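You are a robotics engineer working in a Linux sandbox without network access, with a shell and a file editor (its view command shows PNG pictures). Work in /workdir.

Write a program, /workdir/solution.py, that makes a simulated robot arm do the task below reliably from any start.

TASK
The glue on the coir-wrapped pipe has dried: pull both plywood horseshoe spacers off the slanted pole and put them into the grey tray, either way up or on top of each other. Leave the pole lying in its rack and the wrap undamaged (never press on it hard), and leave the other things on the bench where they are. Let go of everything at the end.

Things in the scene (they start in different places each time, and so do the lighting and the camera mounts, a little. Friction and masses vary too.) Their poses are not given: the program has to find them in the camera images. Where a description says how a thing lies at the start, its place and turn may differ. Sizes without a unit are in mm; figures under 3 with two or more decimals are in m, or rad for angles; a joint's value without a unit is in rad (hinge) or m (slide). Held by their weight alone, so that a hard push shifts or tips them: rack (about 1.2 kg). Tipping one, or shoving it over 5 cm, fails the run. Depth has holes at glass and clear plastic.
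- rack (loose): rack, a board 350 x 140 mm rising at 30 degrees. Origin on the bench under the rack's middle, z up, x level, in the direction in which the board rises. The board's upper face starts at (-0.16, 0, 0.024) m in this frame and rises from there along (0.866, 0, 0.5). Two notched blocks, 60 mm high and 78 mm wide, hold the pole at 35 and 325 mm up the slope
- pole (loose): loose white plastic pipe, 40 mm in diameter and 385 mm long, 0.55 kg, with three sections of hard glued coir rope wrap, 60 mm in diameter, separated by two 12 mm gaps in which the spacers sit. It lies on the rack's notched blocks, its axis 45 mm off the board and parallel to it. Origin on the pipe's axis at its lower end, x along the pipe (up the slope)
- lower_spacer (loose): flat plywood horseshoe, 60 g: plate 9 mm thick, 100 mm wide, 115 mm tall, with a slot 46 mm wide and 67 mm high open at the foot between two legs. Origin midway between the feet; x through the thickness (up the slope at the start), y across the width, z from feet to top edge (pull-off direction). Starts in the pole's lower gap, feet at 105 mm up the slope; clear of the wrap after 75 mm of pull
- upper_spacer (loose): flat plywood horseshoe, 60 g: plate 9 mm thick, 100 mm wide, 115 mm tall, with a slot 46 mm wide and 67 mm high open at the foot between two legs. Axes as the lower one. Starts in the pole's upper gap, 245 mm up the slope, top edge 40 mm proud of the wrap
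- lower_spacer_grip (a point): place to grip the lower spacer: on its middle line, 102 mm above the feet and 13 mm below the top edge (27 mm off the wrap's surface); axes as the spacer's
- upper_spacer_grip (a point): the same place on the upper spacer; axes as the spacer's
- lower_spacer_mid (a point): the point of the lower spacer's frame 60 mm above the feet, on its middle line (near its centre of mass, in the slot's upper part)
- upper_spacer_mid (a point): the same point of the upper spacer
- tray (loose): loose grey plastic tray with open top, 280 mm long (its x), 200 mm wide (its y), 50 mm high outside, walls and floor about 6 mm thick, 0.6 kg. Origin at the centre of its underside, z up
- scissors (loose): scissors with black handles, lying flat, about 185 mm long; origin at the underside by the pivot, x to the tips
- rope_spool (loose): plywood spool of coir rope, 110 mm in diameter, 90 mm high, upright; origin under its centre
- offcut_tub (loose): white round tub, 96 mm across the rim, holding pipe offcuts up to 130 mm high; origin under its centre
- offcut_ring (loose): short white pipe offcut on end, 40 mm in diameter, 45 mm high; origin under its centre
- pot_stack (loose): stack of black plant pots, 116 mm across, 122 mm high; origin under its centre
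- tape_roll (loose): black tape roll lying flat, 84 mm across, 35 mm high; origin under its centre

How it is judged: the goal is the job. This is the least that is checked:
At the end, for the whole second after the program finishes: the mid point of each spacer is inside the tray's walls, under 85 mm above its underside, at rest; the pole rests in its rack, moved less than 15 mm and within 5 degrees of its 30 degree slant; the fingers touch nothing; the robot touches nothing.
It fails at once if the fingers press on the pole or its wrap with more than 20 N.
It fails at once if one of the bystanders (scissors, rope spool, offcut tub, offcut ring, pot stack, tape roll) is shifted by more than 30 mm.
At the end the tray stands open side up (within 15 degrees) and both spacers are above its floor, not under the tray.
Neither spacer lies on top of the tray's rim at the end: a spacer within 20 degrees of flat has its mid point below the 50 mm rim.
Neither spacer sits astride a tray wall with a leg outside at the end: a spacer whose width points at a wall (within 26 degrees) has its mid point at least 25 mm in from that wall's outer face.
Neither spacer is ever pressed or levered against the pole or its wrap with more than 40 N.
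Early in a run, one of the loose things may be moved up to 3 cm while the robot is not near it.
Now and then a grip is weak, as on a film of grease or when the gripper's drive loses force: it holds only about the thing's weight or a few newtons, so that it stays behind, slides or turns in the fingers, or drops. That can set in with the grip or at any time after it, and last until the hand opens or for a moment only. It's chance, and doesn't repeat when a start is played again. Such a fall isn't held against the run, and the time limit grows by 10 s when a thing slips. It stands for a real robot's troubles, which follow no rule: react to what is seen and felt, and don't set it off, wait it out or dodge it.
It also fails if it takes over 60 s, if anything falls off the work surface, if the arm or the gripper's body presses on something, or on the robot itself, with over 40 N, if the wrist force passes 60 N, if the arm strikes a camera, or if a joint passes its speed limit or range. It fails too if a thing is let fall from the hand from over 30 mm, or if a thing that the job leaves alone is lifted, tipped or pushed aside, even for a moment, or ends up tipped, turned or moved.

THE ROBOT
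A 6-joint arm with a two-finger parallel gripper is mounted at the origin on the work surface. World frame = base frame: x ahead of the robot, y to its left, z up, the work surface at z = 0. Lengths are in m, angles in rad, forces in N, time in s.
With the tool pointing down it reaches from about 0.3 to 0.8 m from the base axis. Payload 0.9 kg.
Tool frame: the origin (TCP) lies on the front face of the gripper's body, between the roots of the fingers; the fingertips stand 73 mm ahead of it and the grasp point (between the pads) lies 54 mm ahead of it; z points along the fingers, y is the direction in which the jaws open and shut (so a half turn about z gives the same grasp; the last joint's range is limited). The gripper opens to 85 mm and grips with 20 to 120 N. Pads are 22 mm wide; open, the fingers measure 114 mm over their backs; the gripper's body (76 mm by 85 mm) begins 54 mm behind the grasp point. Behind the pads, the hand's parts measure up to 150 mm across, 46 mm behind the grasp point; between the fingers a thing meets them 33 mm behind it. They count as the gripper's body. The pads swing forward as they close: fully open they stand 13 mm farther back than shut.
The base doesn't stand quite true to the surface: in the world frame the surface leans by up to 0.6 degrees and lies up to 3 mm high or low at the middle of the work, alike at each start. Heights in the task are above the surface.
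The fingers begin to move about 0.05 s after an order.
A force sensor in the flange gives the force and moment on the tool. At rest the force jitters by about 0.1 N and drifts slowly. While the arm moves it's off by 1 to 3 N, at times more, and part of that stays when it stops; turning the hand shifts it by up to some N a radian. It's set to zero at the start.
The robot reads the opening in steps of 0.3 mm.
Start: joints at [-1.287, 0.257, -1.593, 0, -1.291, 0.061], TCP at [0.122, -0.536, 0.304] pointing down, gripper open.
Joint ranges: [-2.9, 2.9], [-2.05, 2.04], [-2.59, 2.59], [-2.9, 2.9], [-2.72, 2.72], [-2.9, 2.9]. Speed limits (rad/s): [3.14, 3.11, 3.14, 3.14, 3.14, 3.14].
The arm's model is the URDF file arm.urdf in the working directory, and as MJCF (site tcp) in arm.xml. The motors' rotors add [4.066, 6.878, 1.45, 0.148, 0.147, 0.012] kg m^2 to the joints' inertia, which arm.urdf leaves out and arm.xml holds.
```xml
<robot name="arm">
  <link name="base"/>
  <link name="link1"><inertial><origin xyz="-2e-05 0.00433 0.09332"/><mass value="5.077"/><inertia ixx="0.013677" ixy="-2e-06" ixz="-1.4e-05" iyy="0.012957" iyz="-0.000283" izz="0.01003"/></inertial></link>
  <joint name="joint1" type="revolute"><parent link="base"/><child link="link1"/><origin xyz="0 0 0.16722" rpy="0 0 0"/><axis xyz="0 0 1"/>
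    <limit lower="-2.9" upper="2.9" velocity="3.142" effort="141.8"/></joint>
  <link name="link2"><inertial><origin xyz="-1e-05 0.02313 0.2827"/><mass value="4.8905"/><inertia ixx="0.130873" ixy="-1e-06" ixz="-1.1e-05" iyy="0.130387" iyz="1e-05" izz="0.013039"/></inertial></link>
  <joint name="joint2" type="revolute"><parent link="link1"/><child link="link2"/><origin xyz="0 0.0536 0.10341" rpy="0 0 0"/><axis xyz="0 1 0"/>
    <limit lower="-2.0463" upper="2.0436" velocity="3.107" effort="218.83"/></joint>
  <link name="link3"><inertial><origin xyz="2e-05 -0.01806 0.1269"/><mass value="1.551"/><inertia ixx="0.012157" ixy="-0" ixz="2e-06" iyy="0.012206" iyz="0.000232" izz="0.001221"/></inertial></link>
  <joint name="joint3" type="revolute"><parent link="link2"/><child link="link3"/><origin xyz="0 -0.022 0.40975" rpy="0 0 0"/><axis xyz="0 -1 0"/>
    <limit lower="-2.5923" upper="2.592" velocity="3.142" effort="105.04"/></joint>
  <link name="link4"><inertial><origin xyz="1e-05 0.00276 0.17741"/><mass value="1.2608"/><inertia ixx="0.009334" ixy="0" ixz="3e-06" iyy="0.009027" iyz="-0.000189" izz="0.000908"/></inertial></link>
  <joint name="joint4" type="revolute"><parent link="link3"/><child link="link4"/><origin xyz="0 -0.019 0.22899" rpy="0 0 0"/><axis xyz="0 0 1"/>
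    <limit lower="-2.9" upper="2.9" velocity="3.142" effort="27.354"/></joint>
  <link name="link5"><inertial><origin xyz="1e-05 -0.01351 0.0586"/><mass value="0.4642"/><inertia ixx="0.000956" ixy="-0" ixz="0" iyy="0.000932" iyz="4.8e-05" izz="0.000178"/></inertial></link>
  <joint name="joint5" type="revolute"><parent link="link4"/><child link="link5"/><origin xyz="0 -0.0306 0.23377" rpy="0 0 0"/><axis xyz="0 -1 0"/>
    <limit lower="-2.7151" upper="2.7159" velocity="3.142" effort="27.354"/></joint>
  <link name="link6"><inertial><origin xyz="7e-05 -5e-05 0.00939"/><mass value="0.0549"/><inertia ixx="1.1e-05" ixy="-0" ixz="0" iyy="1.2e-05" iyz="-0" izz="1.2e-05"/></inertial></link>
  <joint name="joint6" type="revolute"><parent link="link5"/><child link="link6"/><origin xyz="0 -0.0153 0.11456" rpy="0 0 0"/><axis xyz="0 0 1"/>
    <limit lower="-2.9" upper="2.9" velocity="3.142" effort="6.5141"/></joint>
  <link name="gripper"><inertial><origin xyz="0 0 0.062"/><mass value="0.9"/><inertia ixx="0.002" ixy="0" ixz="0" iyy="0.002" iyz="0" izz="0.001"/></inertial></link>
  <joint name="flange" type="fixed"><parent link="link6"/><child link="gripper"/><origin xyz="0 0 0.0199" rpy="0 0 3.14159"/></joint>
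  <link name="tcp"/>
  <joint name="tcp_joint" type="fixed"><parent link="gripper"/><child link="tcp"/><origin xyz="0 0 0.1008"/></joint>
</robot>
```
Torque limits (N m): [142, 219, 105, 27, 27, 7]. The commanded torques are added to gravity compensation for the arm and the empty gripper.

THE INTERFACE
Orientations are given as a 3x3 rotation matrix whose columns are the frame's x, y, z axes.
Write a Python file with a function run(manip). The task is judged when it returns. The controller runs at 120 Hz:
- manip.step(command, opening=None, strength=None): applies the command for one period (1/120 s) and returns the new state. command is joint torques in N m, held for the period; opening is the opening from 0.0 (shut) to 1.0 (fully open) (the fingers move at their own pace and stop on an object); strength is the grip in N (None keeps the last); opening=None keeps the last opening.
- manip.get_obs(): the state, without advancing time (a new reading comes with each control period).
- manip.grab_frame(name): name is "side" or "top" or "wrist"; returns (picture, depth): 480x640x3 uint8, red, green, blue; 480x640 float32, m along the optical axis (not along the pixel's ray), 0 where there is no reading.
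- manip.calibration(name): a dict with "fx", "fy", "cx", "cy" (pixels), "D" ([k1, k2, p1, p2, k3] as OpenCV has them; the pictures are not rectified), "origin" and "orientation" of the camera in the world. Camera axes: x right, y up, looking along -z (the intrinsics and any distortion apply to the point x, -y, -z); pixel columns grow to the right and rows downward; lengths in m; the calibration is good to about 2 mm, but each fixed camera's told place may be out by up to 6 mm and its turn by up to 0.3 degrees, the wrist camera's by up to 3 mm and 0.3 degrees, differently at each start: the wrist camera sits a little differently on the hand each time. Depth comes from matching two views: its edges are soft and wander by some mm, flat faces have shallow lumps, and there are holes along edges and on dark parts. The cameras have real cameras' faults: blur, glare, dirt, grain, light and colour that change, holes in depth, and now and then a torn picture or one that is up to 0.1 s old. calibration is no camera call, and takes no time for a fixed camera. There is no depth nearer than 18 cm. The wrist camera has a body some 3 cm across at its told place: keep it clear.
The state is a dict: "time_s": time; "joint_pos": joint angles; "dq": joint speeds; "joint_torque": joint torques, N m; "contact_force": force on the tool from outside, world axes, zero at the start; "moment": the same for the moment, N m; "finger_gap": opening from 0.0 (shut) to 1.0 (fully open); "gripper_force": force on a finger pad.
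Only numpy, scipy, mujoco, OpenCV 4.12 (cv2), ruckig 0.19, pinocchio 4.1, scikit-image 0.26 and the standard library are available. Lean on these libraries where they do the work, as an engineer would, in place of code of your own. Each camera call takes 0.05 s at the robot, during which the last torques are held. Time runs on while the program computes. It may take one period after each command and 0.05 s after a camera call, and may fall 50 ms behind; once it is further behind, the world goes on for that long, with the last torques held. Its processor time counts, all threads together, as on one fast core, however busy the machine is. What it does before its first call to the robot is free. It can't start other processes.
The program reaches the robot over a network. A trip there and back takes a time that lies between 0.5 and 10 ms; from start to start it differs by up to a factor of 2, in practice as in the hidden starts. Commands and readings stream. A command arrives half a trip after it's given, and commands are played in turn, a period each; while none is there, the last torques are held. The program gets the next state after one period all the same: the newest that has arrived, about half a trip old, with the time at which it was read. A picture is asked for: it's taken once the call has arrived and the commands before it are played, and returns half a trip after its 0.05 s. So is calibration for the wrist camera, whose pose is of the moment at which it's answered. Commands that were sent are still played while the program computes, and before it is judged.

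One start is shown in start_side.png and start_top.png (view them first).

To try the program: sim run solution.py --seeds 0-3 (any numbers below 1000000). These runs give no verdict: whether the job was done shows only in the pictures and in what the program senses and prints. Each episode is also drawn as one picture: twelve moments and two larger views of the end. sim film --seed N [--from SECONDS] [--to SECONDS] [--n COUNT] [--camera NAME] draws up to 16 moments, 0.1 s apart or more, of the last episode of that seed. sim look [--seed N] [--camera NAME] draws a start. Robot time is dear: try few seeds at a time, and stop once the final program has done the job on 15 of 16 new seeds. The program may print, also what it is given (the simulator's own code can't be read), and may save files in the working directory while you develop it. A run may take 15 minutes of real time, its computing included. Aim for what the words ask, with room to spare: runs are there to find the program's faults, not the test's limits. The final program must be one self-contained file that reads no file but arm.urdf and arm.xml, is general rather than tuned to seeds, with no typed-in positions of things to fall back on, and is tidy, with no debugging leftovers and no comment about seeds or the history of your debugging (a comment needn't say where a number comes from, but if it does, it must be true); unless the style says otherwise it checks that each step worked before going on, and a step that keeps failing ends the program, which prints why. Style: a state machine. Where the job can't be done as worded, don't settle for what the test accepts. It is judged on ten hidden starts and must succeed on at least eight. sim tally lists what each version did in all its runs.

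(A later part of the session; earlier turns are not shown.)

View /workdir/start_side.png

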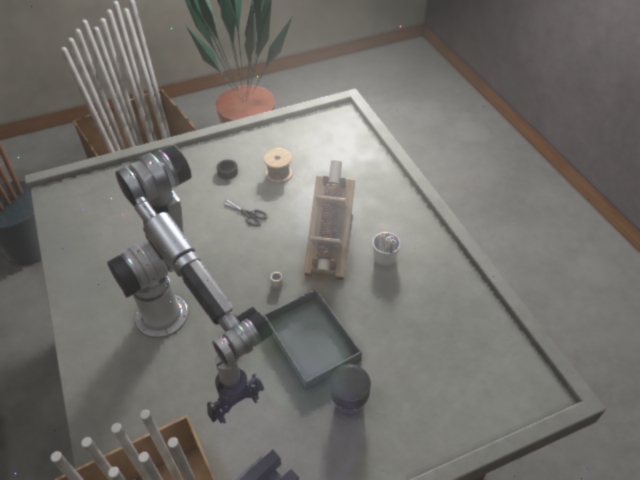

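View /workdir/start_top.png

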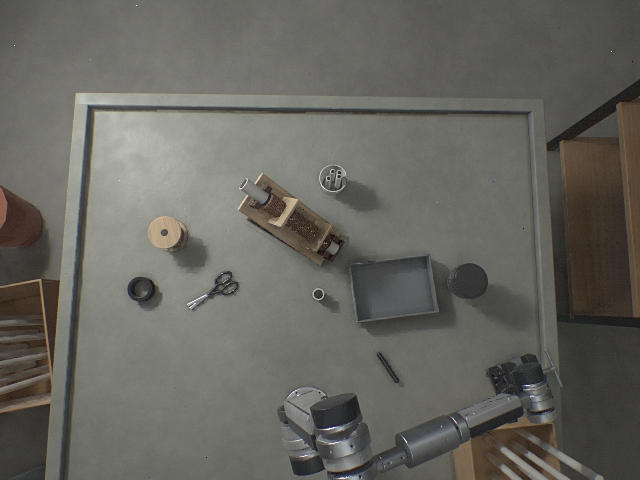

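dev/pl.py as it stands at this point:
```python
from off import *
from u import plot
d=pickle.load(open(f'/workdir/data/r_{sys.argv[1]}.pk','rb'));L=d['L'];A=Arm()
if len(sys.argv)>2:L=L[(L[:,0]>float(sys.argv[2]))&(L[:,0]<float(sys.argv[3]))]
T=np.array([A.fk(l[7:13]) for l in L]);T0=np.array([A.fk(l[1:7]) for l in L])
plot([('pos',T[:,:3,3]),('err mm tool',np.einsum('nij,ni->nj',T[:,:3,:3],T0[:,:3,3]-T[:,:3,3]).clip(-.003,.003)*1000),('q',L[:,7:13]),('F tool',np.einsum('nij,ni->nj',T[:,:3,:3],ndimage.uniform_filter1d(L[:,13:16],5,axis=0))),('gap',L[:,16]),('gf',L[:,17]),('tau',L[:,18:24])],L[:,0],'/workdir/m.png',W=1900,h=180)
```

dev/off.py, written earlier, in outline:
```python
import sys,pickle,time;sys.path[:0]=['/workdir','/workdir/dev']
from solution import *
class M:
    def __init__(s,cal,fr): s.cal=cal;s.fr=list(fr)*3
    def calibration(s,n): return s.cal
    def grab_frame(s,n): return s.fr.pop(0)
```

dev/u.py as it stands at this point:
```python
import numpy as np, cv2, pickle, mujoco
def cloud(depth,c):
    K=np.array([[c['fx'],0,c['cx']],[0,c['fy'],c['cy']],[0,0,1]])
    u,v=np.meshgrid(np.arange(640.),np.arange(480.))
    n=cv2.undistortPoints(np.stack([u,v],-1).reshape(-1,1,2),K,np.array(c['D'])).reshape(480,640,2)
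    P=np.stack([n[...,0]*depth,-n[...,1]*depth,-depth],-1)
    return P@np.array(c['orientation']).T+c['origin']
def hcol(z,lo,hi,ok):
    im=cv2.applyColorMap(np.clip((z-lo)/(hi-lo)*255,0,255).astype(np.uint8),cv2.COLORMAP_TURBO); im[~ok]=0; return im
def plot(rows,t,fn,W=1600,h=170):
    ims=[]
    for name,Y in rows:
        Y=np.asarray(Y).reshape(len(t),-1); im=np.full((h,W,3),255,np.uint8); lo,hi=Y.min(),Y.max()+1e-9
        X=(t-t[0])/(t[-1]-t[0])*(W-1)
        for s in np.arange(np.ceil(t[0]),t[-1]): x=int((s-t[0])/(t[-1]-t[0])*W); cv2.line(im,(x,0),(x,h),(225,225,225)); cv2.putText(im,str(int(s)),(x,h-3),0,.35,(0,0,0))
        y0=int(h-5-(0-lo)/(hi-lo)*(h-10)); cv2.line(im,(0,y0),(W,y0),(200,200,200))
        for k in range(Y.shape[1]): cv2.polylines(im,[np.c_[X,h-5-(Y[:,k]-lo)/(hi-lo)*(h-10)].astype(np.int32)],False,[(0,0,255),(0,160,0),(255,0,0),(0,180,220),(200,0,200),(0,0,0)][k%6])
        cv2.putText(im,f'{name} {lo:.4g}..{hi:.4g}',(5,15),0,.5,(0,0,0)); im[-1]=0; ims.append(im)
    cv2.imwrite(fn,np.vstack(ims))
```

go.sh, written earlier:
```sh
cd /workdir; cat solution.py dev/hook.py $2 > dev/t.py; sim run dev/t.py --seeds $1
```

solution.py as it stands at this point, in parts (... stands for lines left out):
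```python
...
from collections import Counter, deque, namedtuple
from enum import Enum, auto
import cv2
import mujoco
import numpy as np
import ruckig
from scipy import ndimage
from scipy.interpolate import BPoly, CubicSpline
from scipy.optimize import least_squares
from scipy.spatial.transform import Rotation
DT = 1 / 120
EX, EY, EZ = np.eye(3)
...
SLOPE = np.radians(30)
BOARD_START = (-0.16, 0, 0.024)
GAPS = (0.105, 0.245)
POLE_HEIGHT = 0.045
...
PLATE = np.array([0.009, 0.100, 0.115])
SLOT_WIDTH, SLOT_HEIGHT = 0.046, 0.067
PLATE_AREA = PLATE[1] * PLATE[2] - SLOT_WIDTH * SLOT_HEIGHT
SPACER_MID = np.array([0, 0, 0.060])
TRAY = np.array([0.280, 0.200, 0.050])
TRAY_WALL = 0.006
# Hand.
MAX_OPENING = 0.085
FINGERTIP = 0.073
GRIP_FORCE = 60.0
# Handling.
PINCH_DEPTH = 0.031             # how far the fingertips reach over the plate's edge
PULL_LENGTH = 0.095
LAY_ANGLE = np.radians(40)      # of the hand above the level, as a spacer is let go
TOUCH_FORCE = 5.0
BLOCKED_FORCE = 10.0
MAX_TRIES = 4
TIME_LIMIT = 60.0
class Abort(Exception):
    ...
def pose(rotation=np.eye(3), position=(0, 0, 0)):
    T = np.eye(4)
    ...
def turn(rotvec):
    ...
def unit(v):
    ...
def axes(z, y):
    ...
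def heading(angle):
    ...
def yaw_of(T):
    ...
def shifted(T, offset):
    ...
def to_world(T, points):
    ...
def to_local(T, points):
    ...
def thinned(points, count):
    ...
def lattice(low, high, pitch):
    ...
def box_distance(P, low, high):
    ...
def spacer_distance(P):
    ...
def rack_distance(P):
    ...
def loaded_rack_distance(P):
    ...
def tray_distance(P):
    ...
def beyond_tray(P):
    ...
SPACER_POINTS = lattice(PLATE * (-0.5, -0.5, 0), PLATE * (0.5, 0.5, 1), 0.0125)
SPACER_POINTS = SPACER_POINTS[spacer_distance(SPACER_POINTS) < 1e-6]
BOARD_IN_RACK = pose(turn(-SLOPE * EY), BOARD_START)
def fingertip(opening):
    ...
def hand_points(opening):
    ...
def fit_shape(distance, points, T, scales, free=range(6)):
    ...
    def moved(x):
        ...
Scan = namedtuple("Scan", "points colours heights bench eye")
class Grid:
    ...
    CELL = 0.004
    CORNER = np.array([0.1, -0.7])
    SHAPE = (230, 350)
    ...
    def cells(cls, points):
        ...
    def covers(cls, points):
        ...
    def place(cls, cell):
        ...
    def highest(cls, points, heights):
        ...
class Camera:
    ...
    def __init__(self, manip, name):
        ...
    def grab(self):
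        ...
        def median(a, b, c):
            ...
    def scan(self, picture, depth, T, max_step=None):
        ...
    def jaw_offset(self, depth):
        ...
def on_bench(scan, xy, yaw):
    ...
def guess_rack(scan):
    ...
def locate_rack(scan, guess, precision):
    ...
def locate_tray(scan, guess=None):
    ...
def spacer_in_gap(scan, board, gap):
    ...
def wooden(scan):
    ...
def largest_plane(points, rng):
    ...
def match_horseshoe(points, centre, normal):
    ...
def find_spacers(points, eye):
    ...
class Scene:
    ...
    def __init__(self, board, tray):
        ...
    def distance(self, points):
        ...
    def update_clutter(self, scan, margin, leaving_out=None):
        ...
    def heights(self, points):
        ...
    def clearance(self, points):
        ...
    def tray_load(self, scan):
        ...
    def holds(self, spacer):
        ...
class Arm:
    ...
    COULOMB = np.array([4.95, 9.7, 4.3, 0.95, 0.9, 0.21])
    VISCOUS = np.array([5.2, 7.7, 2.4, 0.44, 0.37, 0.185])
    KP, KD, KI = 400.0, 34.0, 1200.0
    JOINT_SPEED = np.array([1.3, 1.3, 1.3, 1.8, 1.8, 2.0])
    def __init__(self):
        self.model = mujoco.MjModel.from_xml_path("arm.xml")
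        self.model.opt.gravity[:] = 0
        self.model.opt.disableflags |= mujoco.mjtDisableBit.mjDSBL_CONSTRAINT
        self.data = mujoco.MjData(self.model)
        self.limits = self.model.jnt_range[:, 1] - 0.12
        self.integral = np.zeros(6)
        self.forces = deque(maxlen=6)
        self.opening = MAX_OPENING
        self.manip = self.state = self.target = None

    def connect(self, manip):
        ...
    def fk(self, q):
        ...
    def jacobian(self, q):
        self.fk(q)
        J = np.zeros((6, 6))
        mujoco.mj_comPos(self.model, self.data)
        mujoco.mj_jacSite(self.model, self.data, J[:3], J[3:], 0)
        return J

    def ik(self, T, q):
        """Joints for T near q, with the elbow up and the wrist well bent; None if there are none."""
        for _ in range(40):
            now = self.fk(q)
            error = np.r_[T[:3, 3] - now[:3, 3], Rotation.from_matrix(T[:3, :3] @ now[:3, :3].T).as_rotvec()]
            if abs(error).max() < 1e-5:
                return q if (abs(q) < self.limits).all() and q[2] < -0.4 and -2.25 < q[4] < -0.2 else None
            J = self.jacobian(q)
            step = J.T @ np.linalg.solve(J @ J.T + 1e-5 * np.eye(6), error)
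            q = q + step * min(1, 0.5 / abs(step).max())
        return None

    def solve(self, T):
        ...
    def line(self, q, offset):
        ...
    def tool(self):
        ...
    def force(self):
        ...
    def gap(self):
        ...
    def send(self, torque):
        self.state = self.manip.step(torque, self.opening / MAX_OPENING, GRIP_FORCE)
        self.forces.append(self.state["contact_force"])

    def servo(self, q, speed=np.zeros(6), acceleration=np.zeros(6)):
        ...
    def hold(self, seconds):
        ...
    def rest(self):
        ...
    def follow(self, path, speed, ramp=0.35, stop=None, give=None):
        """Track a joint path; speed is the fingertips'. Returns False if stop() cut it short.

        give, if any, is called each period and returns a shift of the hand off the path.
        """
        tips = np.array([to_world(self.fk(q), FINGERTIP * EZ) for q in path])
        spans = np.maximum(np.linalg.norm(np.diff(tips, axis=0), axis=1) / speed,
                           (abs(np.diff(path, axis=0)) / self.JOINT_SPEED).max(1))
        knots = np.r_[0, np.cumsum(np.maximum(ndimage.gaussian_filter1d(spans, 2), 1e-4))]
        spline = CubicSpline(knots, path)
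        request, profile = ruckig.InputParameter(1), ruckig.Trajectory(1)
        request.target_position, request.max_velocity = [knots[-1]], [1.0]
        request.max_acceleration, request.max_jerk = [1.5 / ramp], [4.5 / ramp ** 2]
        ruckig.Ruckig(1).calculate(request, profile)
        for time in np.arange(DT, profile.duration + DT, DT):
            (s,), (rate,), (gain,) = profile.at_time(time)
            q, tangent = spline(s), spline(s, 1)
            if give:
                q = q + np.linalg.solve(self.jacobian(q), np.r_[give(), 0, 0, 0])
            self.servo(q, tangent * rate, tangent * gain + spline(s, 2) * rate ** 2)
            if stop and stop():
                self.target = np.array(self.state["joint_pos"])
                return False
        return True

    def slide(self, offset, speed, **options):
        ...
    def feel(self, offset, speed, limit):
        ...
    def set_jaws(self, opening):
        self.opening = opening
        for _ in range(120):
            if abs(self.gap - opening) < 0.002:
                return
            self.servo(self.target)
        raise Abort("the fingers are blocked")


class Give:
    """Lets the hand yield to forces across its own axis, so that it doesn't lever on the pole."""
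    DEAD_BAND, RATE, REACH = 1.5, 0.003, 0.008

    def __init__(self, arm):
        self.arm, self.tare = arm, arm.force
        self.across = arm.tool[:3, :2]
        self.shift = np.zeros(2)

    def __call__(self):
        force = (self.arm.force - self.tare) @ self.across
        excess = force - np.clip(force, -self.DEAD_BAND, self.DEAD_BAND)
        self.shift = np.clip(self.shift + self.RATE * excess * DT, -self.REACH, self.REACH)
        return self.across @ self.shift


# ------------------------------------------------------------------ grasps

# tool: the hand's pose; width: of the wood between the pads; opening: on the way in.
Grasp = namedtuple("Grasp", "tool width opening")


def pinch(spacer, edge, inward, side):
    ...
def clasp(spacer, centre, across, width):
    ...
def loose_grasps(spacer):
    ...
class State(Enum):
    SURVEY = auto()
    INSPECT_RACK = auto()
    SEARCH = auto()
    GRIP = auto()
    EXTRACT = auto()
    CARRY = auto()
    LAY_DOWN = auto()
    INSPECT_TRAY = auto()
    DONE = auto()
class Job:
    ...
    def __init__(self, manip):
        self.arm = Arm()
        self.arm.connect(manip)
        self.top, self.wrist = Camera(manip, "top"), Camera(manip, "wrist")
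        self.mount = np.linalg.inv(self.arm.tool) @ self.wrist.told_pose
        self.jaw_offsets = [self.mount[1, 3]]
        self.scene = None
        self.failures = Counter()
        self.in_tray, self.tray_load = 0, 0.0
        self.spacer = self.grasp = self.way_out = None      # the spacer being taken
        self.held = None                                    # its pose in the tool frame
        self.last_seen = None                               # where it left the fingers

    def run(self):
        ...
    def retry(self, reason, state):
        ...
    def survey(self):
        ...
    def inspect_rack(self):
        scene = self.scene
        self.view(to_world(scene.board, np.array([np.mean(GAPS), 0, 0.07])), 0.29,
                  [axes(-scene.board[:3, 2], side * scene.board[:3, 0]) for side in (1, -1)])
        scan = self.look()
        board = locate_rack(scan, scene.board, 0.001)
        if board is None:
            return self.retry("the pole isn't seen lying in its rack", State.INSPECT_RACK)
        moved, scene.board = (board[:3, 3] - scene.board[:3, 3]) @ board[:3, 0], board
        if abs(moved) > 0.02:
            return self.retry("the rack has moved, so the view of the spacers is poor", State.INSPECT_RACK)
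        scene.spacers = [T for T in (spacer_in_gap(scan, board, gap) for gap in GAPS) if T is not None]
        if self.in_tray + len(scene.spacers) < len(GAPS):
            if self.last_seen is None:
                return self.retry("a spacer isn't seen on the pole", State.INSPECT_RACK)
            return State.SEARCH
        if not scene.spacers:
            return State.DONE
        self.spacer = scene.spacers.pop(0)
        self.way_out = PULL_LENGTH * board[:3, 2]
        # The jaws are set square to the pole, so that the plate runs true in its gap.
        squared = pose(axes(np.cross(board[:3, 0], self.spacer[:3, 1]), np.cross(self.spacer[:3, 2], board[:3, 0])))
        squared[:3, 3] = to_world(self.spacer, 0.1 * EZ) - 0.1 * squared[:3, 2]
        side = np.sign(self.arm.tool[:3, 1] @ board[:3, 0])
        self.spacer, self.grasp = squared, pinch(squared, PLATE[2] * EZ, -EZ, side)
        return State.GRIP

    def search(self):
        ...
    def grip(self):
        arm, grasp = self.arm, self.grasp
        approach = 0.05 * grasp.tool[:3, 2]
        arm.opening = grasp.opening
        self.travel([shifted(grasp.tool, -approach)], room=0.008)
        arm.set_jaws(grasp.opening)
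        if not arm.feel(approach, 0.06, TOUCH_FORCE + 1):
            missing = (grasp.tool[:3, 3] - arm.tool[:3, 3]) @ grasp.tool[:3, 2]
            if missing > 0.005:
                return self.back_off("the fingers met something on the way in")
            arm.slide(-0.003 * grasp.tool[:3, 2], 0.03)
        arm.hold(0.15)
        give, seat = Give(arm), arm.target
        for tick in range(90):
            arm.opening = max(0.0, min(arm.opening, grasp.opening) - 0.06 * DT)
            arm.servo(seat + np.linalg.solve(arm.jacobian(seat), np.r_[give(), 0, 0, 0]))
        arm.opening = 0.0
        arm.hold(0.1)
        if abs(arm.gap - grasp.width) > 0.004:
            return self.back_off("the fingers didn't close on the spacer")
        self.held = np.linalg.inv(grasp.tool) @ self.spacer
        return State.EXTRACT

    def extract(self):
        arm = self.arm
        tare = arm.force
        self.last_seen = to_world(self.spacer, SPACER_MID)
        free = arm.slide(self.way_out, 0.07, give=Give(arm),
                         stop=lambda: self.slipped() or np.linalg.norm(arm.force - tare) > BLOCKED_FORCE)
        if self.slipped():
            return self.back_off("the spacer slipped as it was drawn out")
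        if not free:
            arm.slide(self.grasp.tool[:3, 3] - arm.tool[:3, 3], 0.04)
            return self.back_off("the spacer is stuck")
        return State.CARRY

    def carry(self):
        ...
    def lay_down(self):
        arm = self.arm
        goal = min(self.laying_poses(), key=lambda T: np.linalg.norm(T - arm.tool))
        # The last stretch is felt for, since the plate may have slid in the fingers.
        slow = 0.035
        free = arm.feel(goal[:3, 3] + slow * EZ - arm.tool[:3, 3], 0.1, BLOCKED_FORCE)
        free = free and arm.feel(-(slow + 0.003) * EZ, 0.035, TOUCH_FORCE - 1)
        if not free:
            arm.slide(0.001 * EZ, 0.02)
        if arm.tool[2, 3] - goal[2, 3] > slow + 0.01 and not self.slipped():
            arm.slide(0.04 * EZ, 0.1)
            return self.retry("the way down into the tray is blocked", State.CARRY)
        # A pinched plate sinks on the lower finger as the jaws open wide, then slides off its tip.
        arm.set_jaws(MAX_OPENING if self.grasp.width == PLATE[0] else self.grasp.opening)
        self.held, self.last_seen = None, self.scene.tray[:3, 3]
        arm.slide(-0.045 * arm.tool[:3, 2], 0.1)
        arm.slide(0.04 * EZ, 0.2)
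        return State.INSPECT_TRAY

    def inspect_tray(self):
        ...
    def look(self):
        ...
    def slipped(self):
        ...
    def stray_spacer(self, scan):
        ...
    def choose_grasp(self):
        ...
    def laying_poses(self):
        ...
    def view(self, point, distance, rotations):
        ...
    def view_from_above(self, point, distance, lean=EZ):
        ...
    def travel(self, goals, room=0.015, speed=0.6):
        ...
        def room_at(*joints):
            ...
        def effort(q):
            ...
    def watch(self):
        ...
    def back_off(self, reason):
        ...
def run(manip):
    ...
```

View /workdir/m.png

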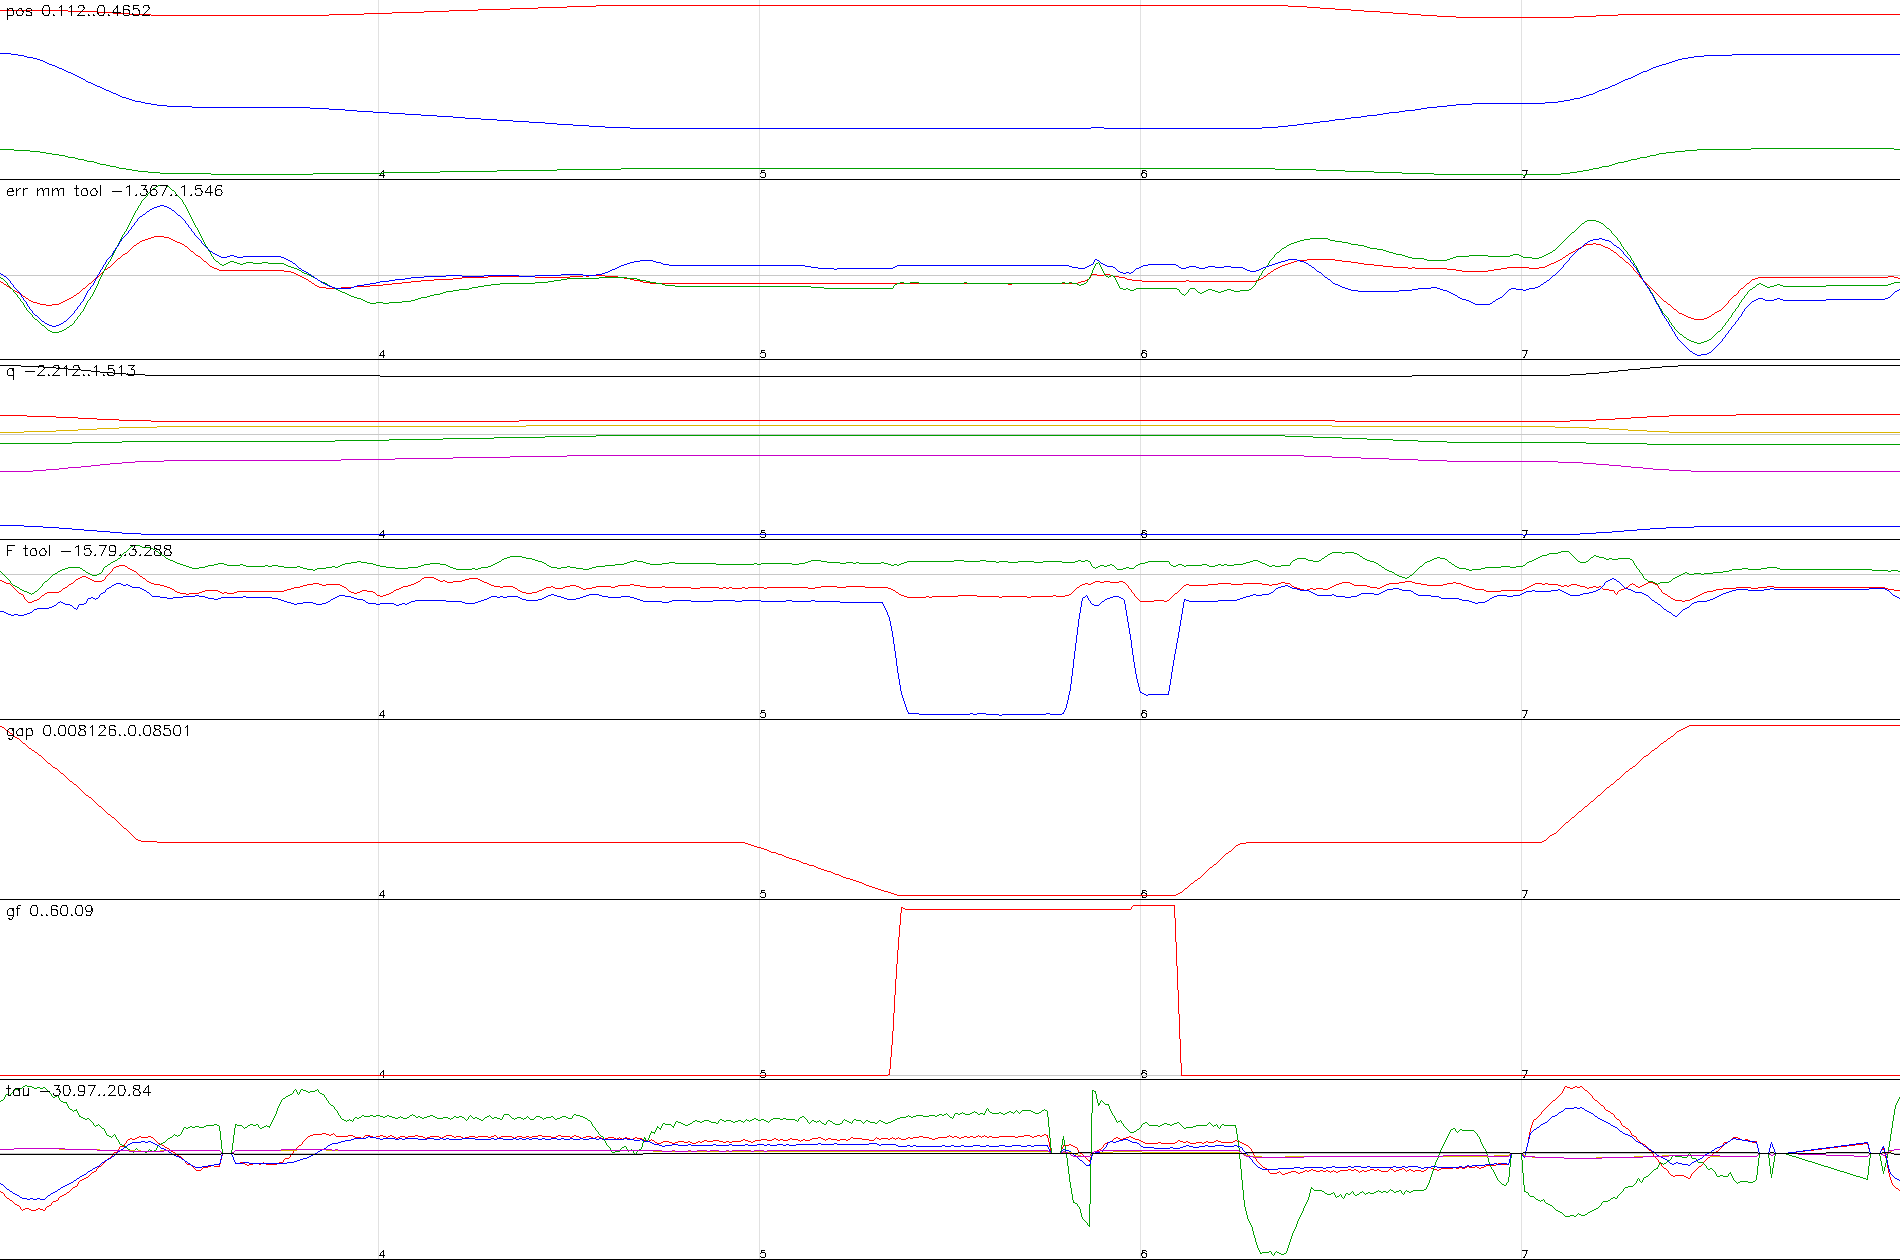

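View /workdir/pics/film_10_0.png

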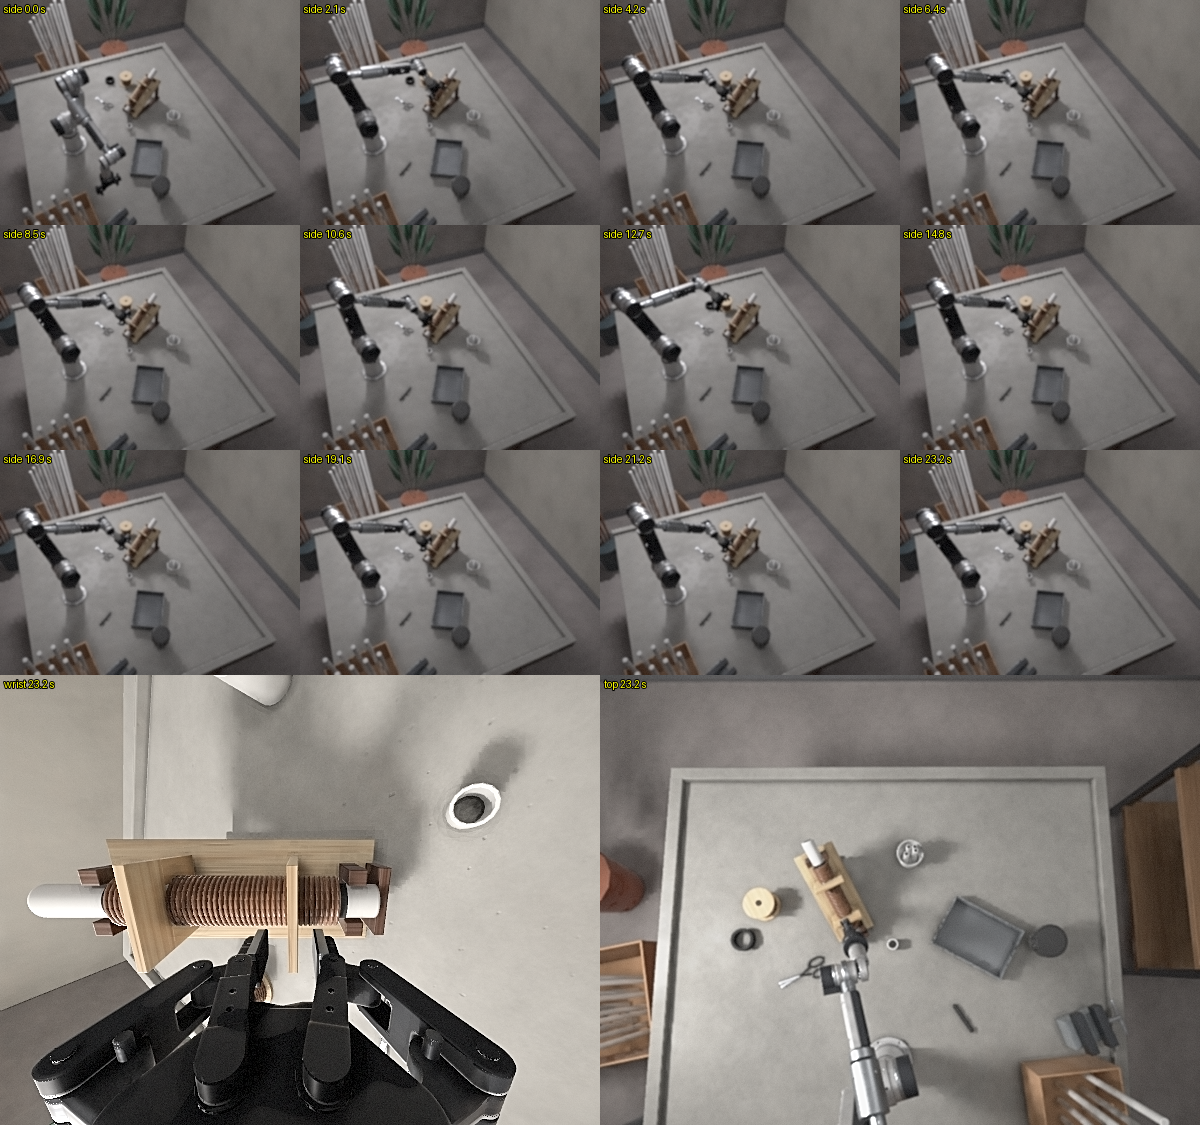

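```bash
cd /workdir; python - <<'E'
s=open('solution.py').read()
def rep(a,b):
    global s
    assert s.count(a)==1,(s.count(a),a); s=s.replace(a,b)
rep("GRIP_FORCE = 60.0","SOFT_GRIP, FIRM_GRIP = 20.0, 60.0")
rep("        self.opening = MAX_OPENING\n        self.manip","        self.opening, self.strength = MAX_OPENING, SOFT_GRIP\n        self.manip")
rep("MAX_OPENING, GRIP_FORCE)","MAX_OPENING, self.strength)")
a=s.index("class Give:");b=s.index("# ------------------------------------------------------------------ grasps")
s=s[:a]+'''class Give:
    """Lets the hand yield sideways and backwards, so that it doesn't lever or push on the rack."""
    DEAD_BAND, RATE, REACH = 1.5, 0.003, 0.008

    def __init__(self, arm, tare):
        self.arm, self.tare = arm, tare
        self.rotation = arm.tool[:3, :3]
        self.shift = np.zeros(3)

    def __call__(self):
        force = (self.arm.force - self.tare) @ self.rotation
        excess = force - np.clip(force, -self.DEAD_BAND, [self.DEAD_BAND, self.DEAD_BAND, np.inf])
        self.shift = np.clip(self.shift + self.RATE * excess * DT, -self.REACH, self.REACH)
        return self.rotation @ self.shift


'''+s[b:]
a=s.index("        give, seat = Give(arm)");b=s.index("        if abs(arm.gap - grasp.width) > 0.004")
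s=s[:a]+"        self.tare = arm.force\n        arm.grip(Give(arm, self.tare))\n"+s[b:]
rep('''        raise Abort("the fingers are blocked")
''','''        raise Abort("the fingers are blocked")

    def grip(self, give):
        """Close slowly and softly while the hand yields, then tighten."""
        seat, self.strength = self.target, SOFT_GRIP
        for _ in range(150):
            self.opening = max(0.0, self.opening - 0.06 * DT)
            if self.opening == 0 or self.state["gripper_force"] > SOFT_GRIP / 2:
                self.strength = min(FIRM_GRIP, self.strength + 130 * DT)
            self.servo(self.displaced(seat, give()))
            if self.opening == 0 and self.strength == FIRM_GRIP:
                break
''')
rep("q = q + np.linalg.solve(self.jacobian(q), np.r_[give(), 0, 0, 0])","q = self.displaced(q, give())")
rep('''    def ik(self, T, q):''','''    def displaced(self, q, offset):
        """The joints with the hand shifted by a few millimetres."""
        return q + np.linalg.solve(self.jacobian(q), np.r_[offset, 0, 0, 0])

    def ik(self, T, q):''')
rep("        tare = arm.force\n        self.last_seen","        self.last_seen")
rep("give=Give(arm),","give=Give(arm, self.tare),")
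rep("np.linalg.norm(arm.force - tare) > BLOCKED","np.linalg.norm(arm.force - self.tare) > BLOCKED")
rep("        self.last_seen = None   ","        self.tare = None                                    # the force reading before it was gripped\n        self.last_seen = None   ")
open('solution.py','w').write(s)
E
bash dev/go.sh 0
```

```text
seed 0: ran (30.67 s, 0.88 s of it while the program computed)
  peaks (forces smoothed over 0.04 s; joint_speed as a share of its limit): {'wrist_N': 7.35, 'joint_speed': 0.57}
  printed:
      0.0 s  SURVEY
      0.8 s  INSPECT_RACK
      3.1 s  GRIP
      5.8 s  EXTRACT
      7.4 s  CARRY
      9.8 s  LAY_DOWN
     13.6 s  INSPECT_TRAY
             load 1.15
     14.9 s  INSPECT_RACK
     16.5 s  GRIP
     19.2 s  EXTRACT
     20.8 s  CARRY
     22.8 s  LAY_DOWN
     26.5 s  INSPECT_TRAY
             load 2.7
     27.8 s  INSPECT_RACK
    Done: both spacers are in the tray and the pole is in its rack.
    id 647 t 29.4 jaw [8.6 7.3 7.1 7.1 7.3 7.1 7.3]
seed 0 drawn, picture: /workdir/pics/film_11_0.png
1 run
```

```bash
cd /workdir; python dev/pl.py 647 4 28; sim film --seed 0 --from 11 --to 14 --n 16 --camera wrist;  sim film --seed 0 --from 23.5 --to 27 --n 12 --camera side
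```

View /workdir/m.png

View /workdir/pics/film_11_0.png

```text
picture: /workdir/pics/part_0_0.png
picture: /workdir/pics/part_1_0.png
```

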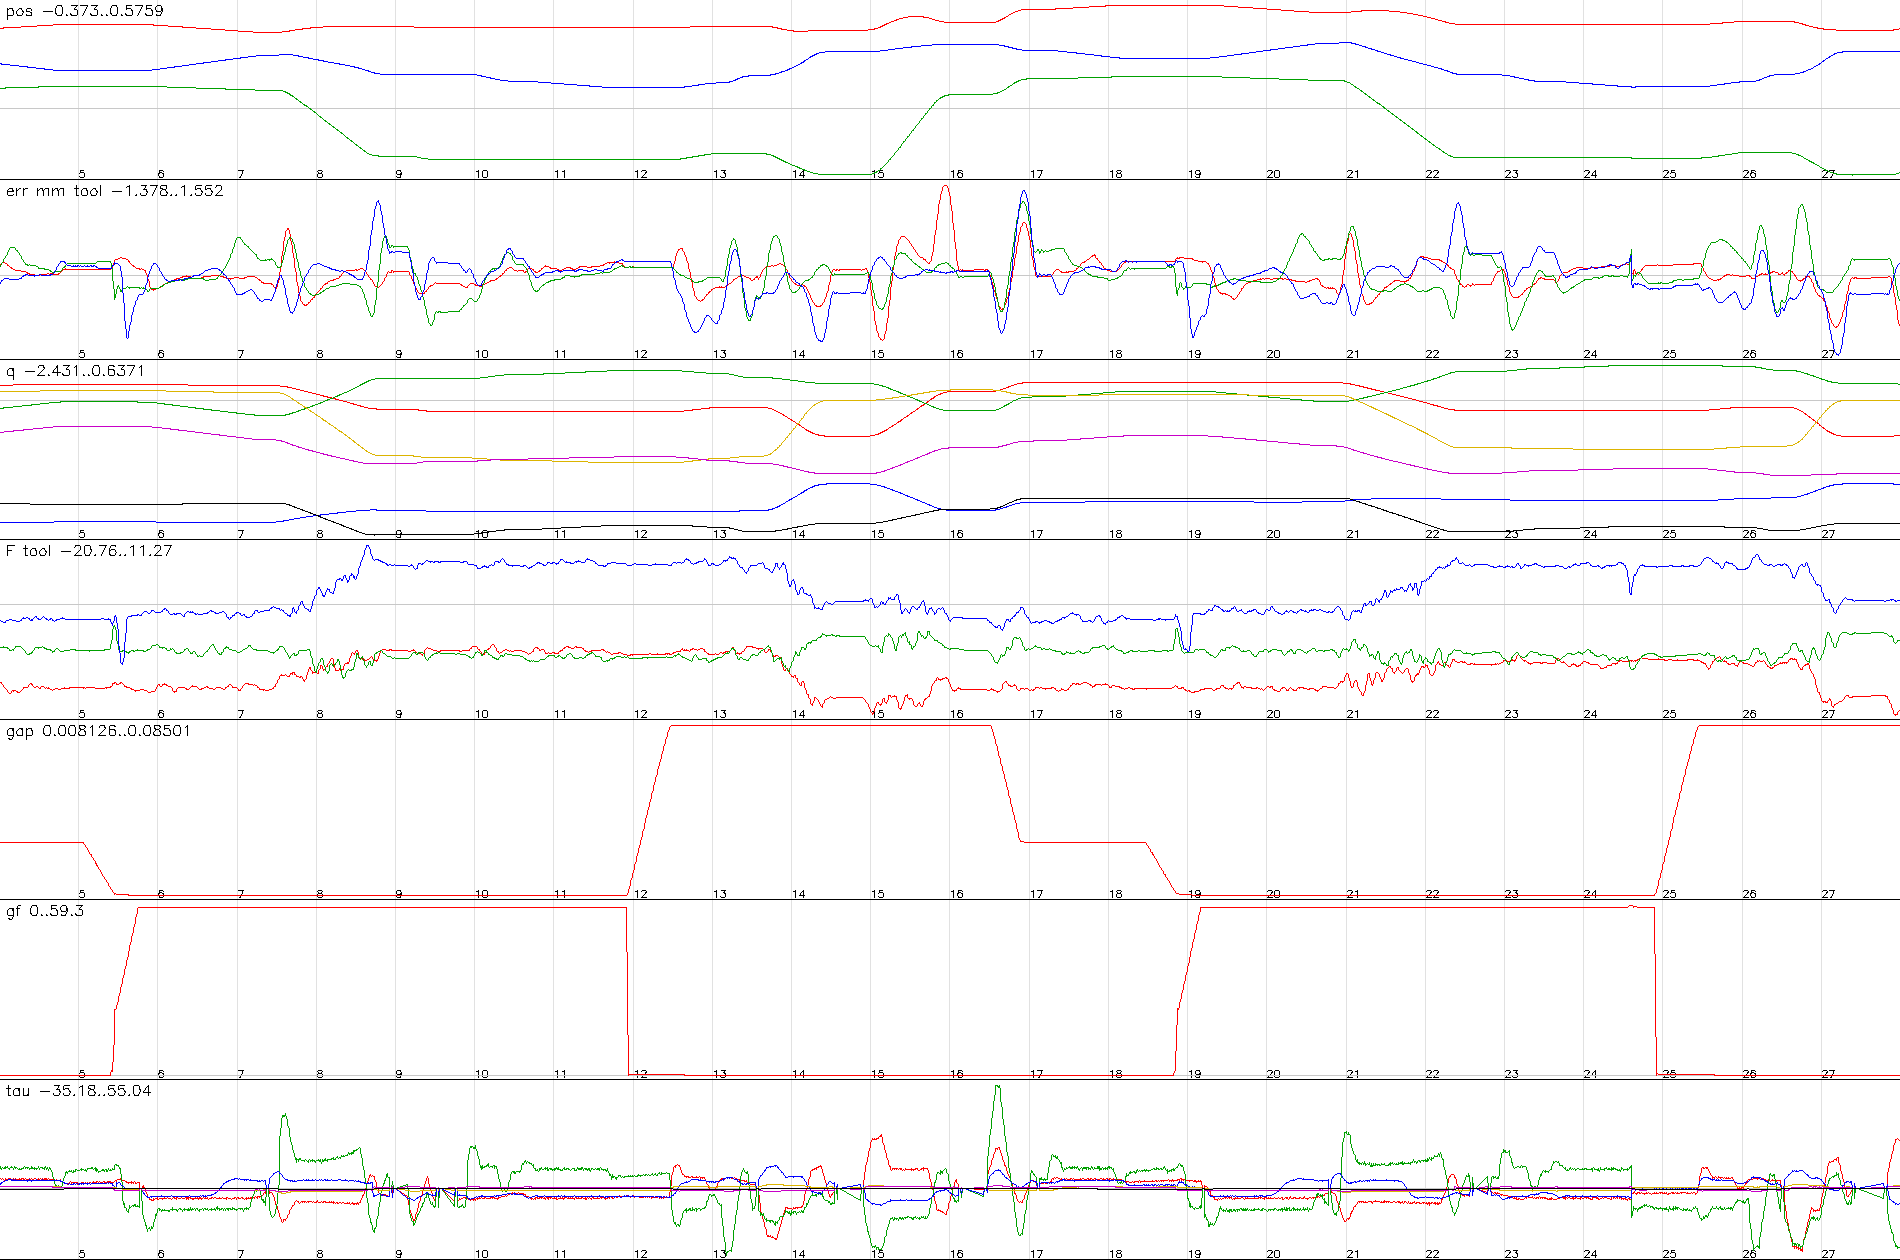

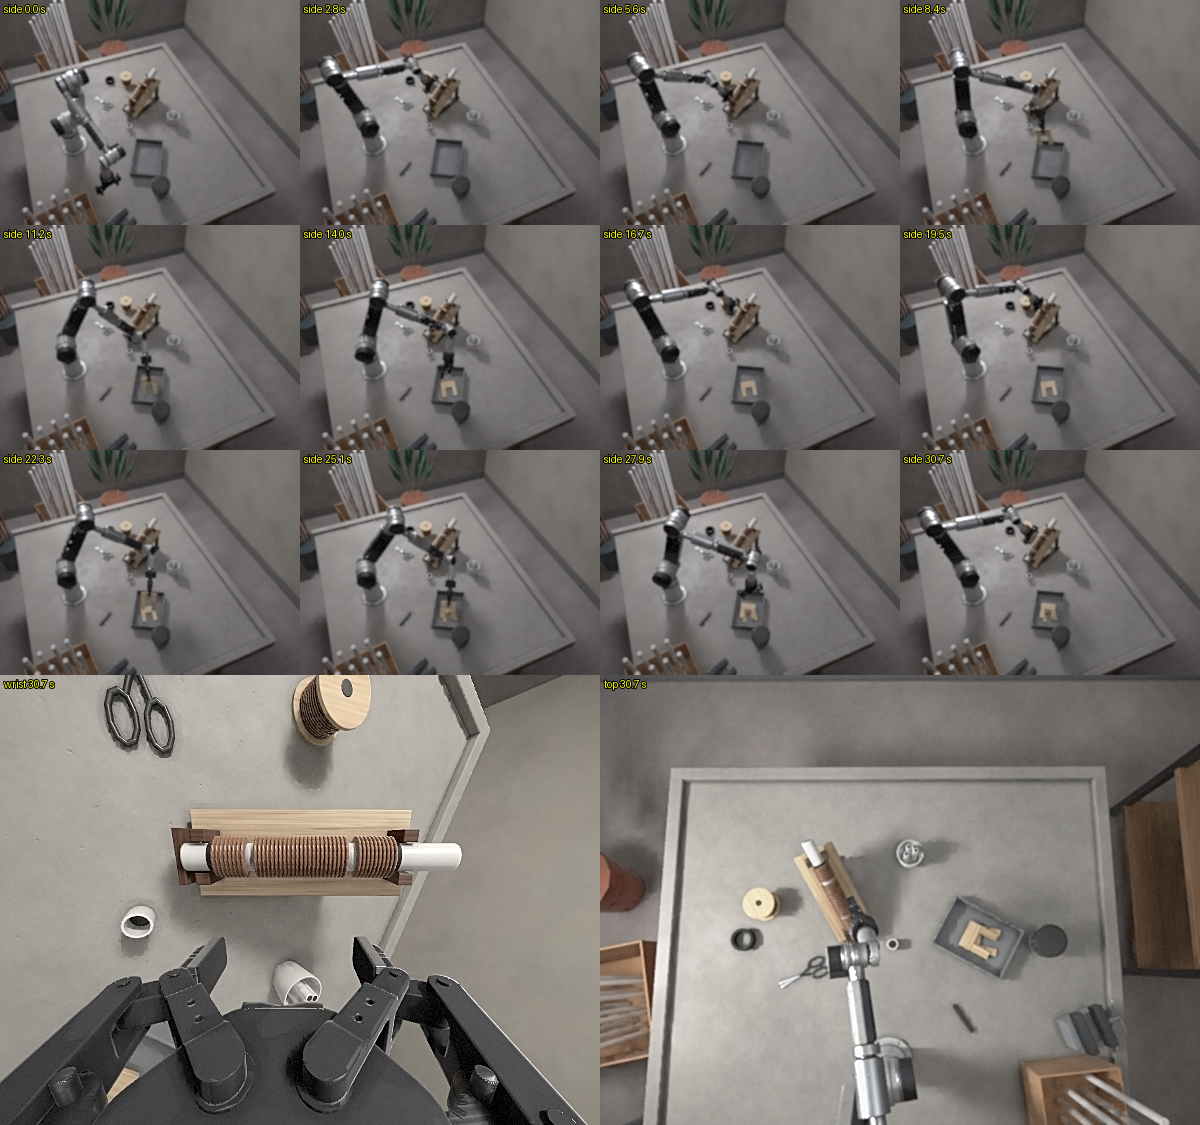

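View /workdir/pics/part_0_0.png

```bash
cd /workdir; cat > dev/sv.py <<'E'
from off import *
from u import hcol
d=pickle.load(open(f'/workdir/data/r_{sys.argv[1]}.pk','rb'));S=d['S'];print([(i,round(s['t'],1)) for i,s in enumerate(S)])
idx=list(map(int,sys.argv[2:]))
cv2.imwrite('/workdir/m.png',np.hstack([np.vstack([np.uint8(255*(S[i]['p'][...,::-1]/255)**.7),hcol(S[i]['d'],.15,.6,S[i]['d']>0)]) for i in idx]))
for s in S[2:]: print(round(s['t'],1),desc(s['sc']['tray']),desc(s['sc']['board']))
E
python dev/sv.py 647 3 5 8
```

View /workdir/m.png

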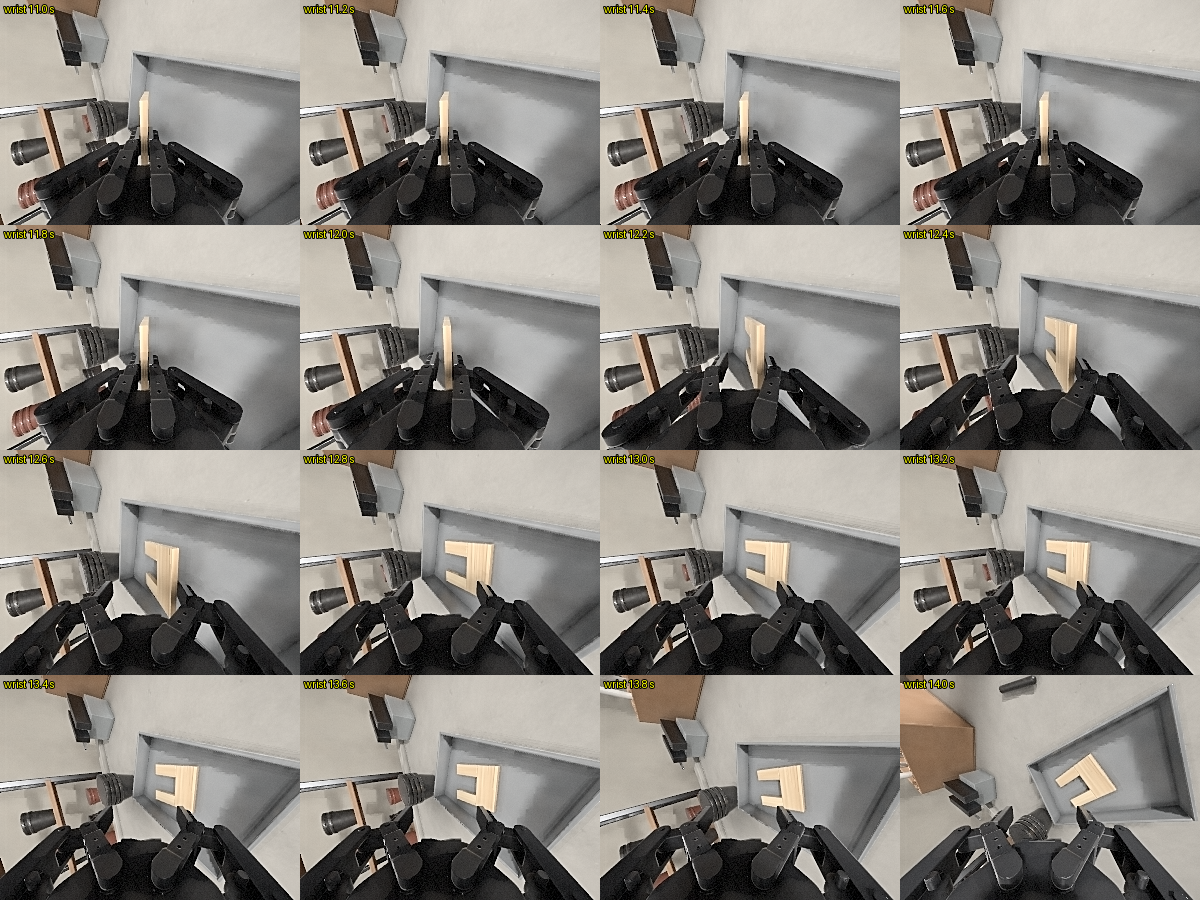

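```text
[(0, 0.0), (1, 0.6), (2, 2.8), (3, 9.0), (4, 9.6), (5, 14.6), (6, 16.2), (7, 22.6), (8, 27.5), (9, 29.1)]
2.8 [ 443.6 -308.1    2.6   -0.2    0.3   60.8] [461.  119.6  22.5   6.7 -29.5  25.4]
9.0 [ 443.6 -308.1    2.6   -0.2    0.3   60.8] [454.5 114.9  20.7   6.5 -29.1  25.9]
9.6 [ 441.  -326.2    5.    -1.3   -0.7   61.2] [454.5 114.9  20.7   6.5 -29.1  25.9]
14.6 [ 443.1 -327.     5.    -1.2   -0.7   61.5] [454.5 114.9  20.7   6.5 -29.1  25.9]
16.2 [ 440.6 -327.8    0.    -0.2    0.5   61.4] [454.5 114.9  20.7   6.5 -29.1  25.9]
22.6 [ 440.6 -327.8    0.    -0.2    0.5   61.4] [454.9 114.9  20.9   6.4 -29.1  25.9]
27.5 [ 442.4 -327.8    4.9   -1.3   -0.6   60.9] [454.9 114.9  20.9   6.4 -29.1  25.9]
29.1 [ 440.6 -327.8    0.    -0.2    0.5   61.4] [454.9 114.9  20.9   6.4 -29.1  25.9]
```

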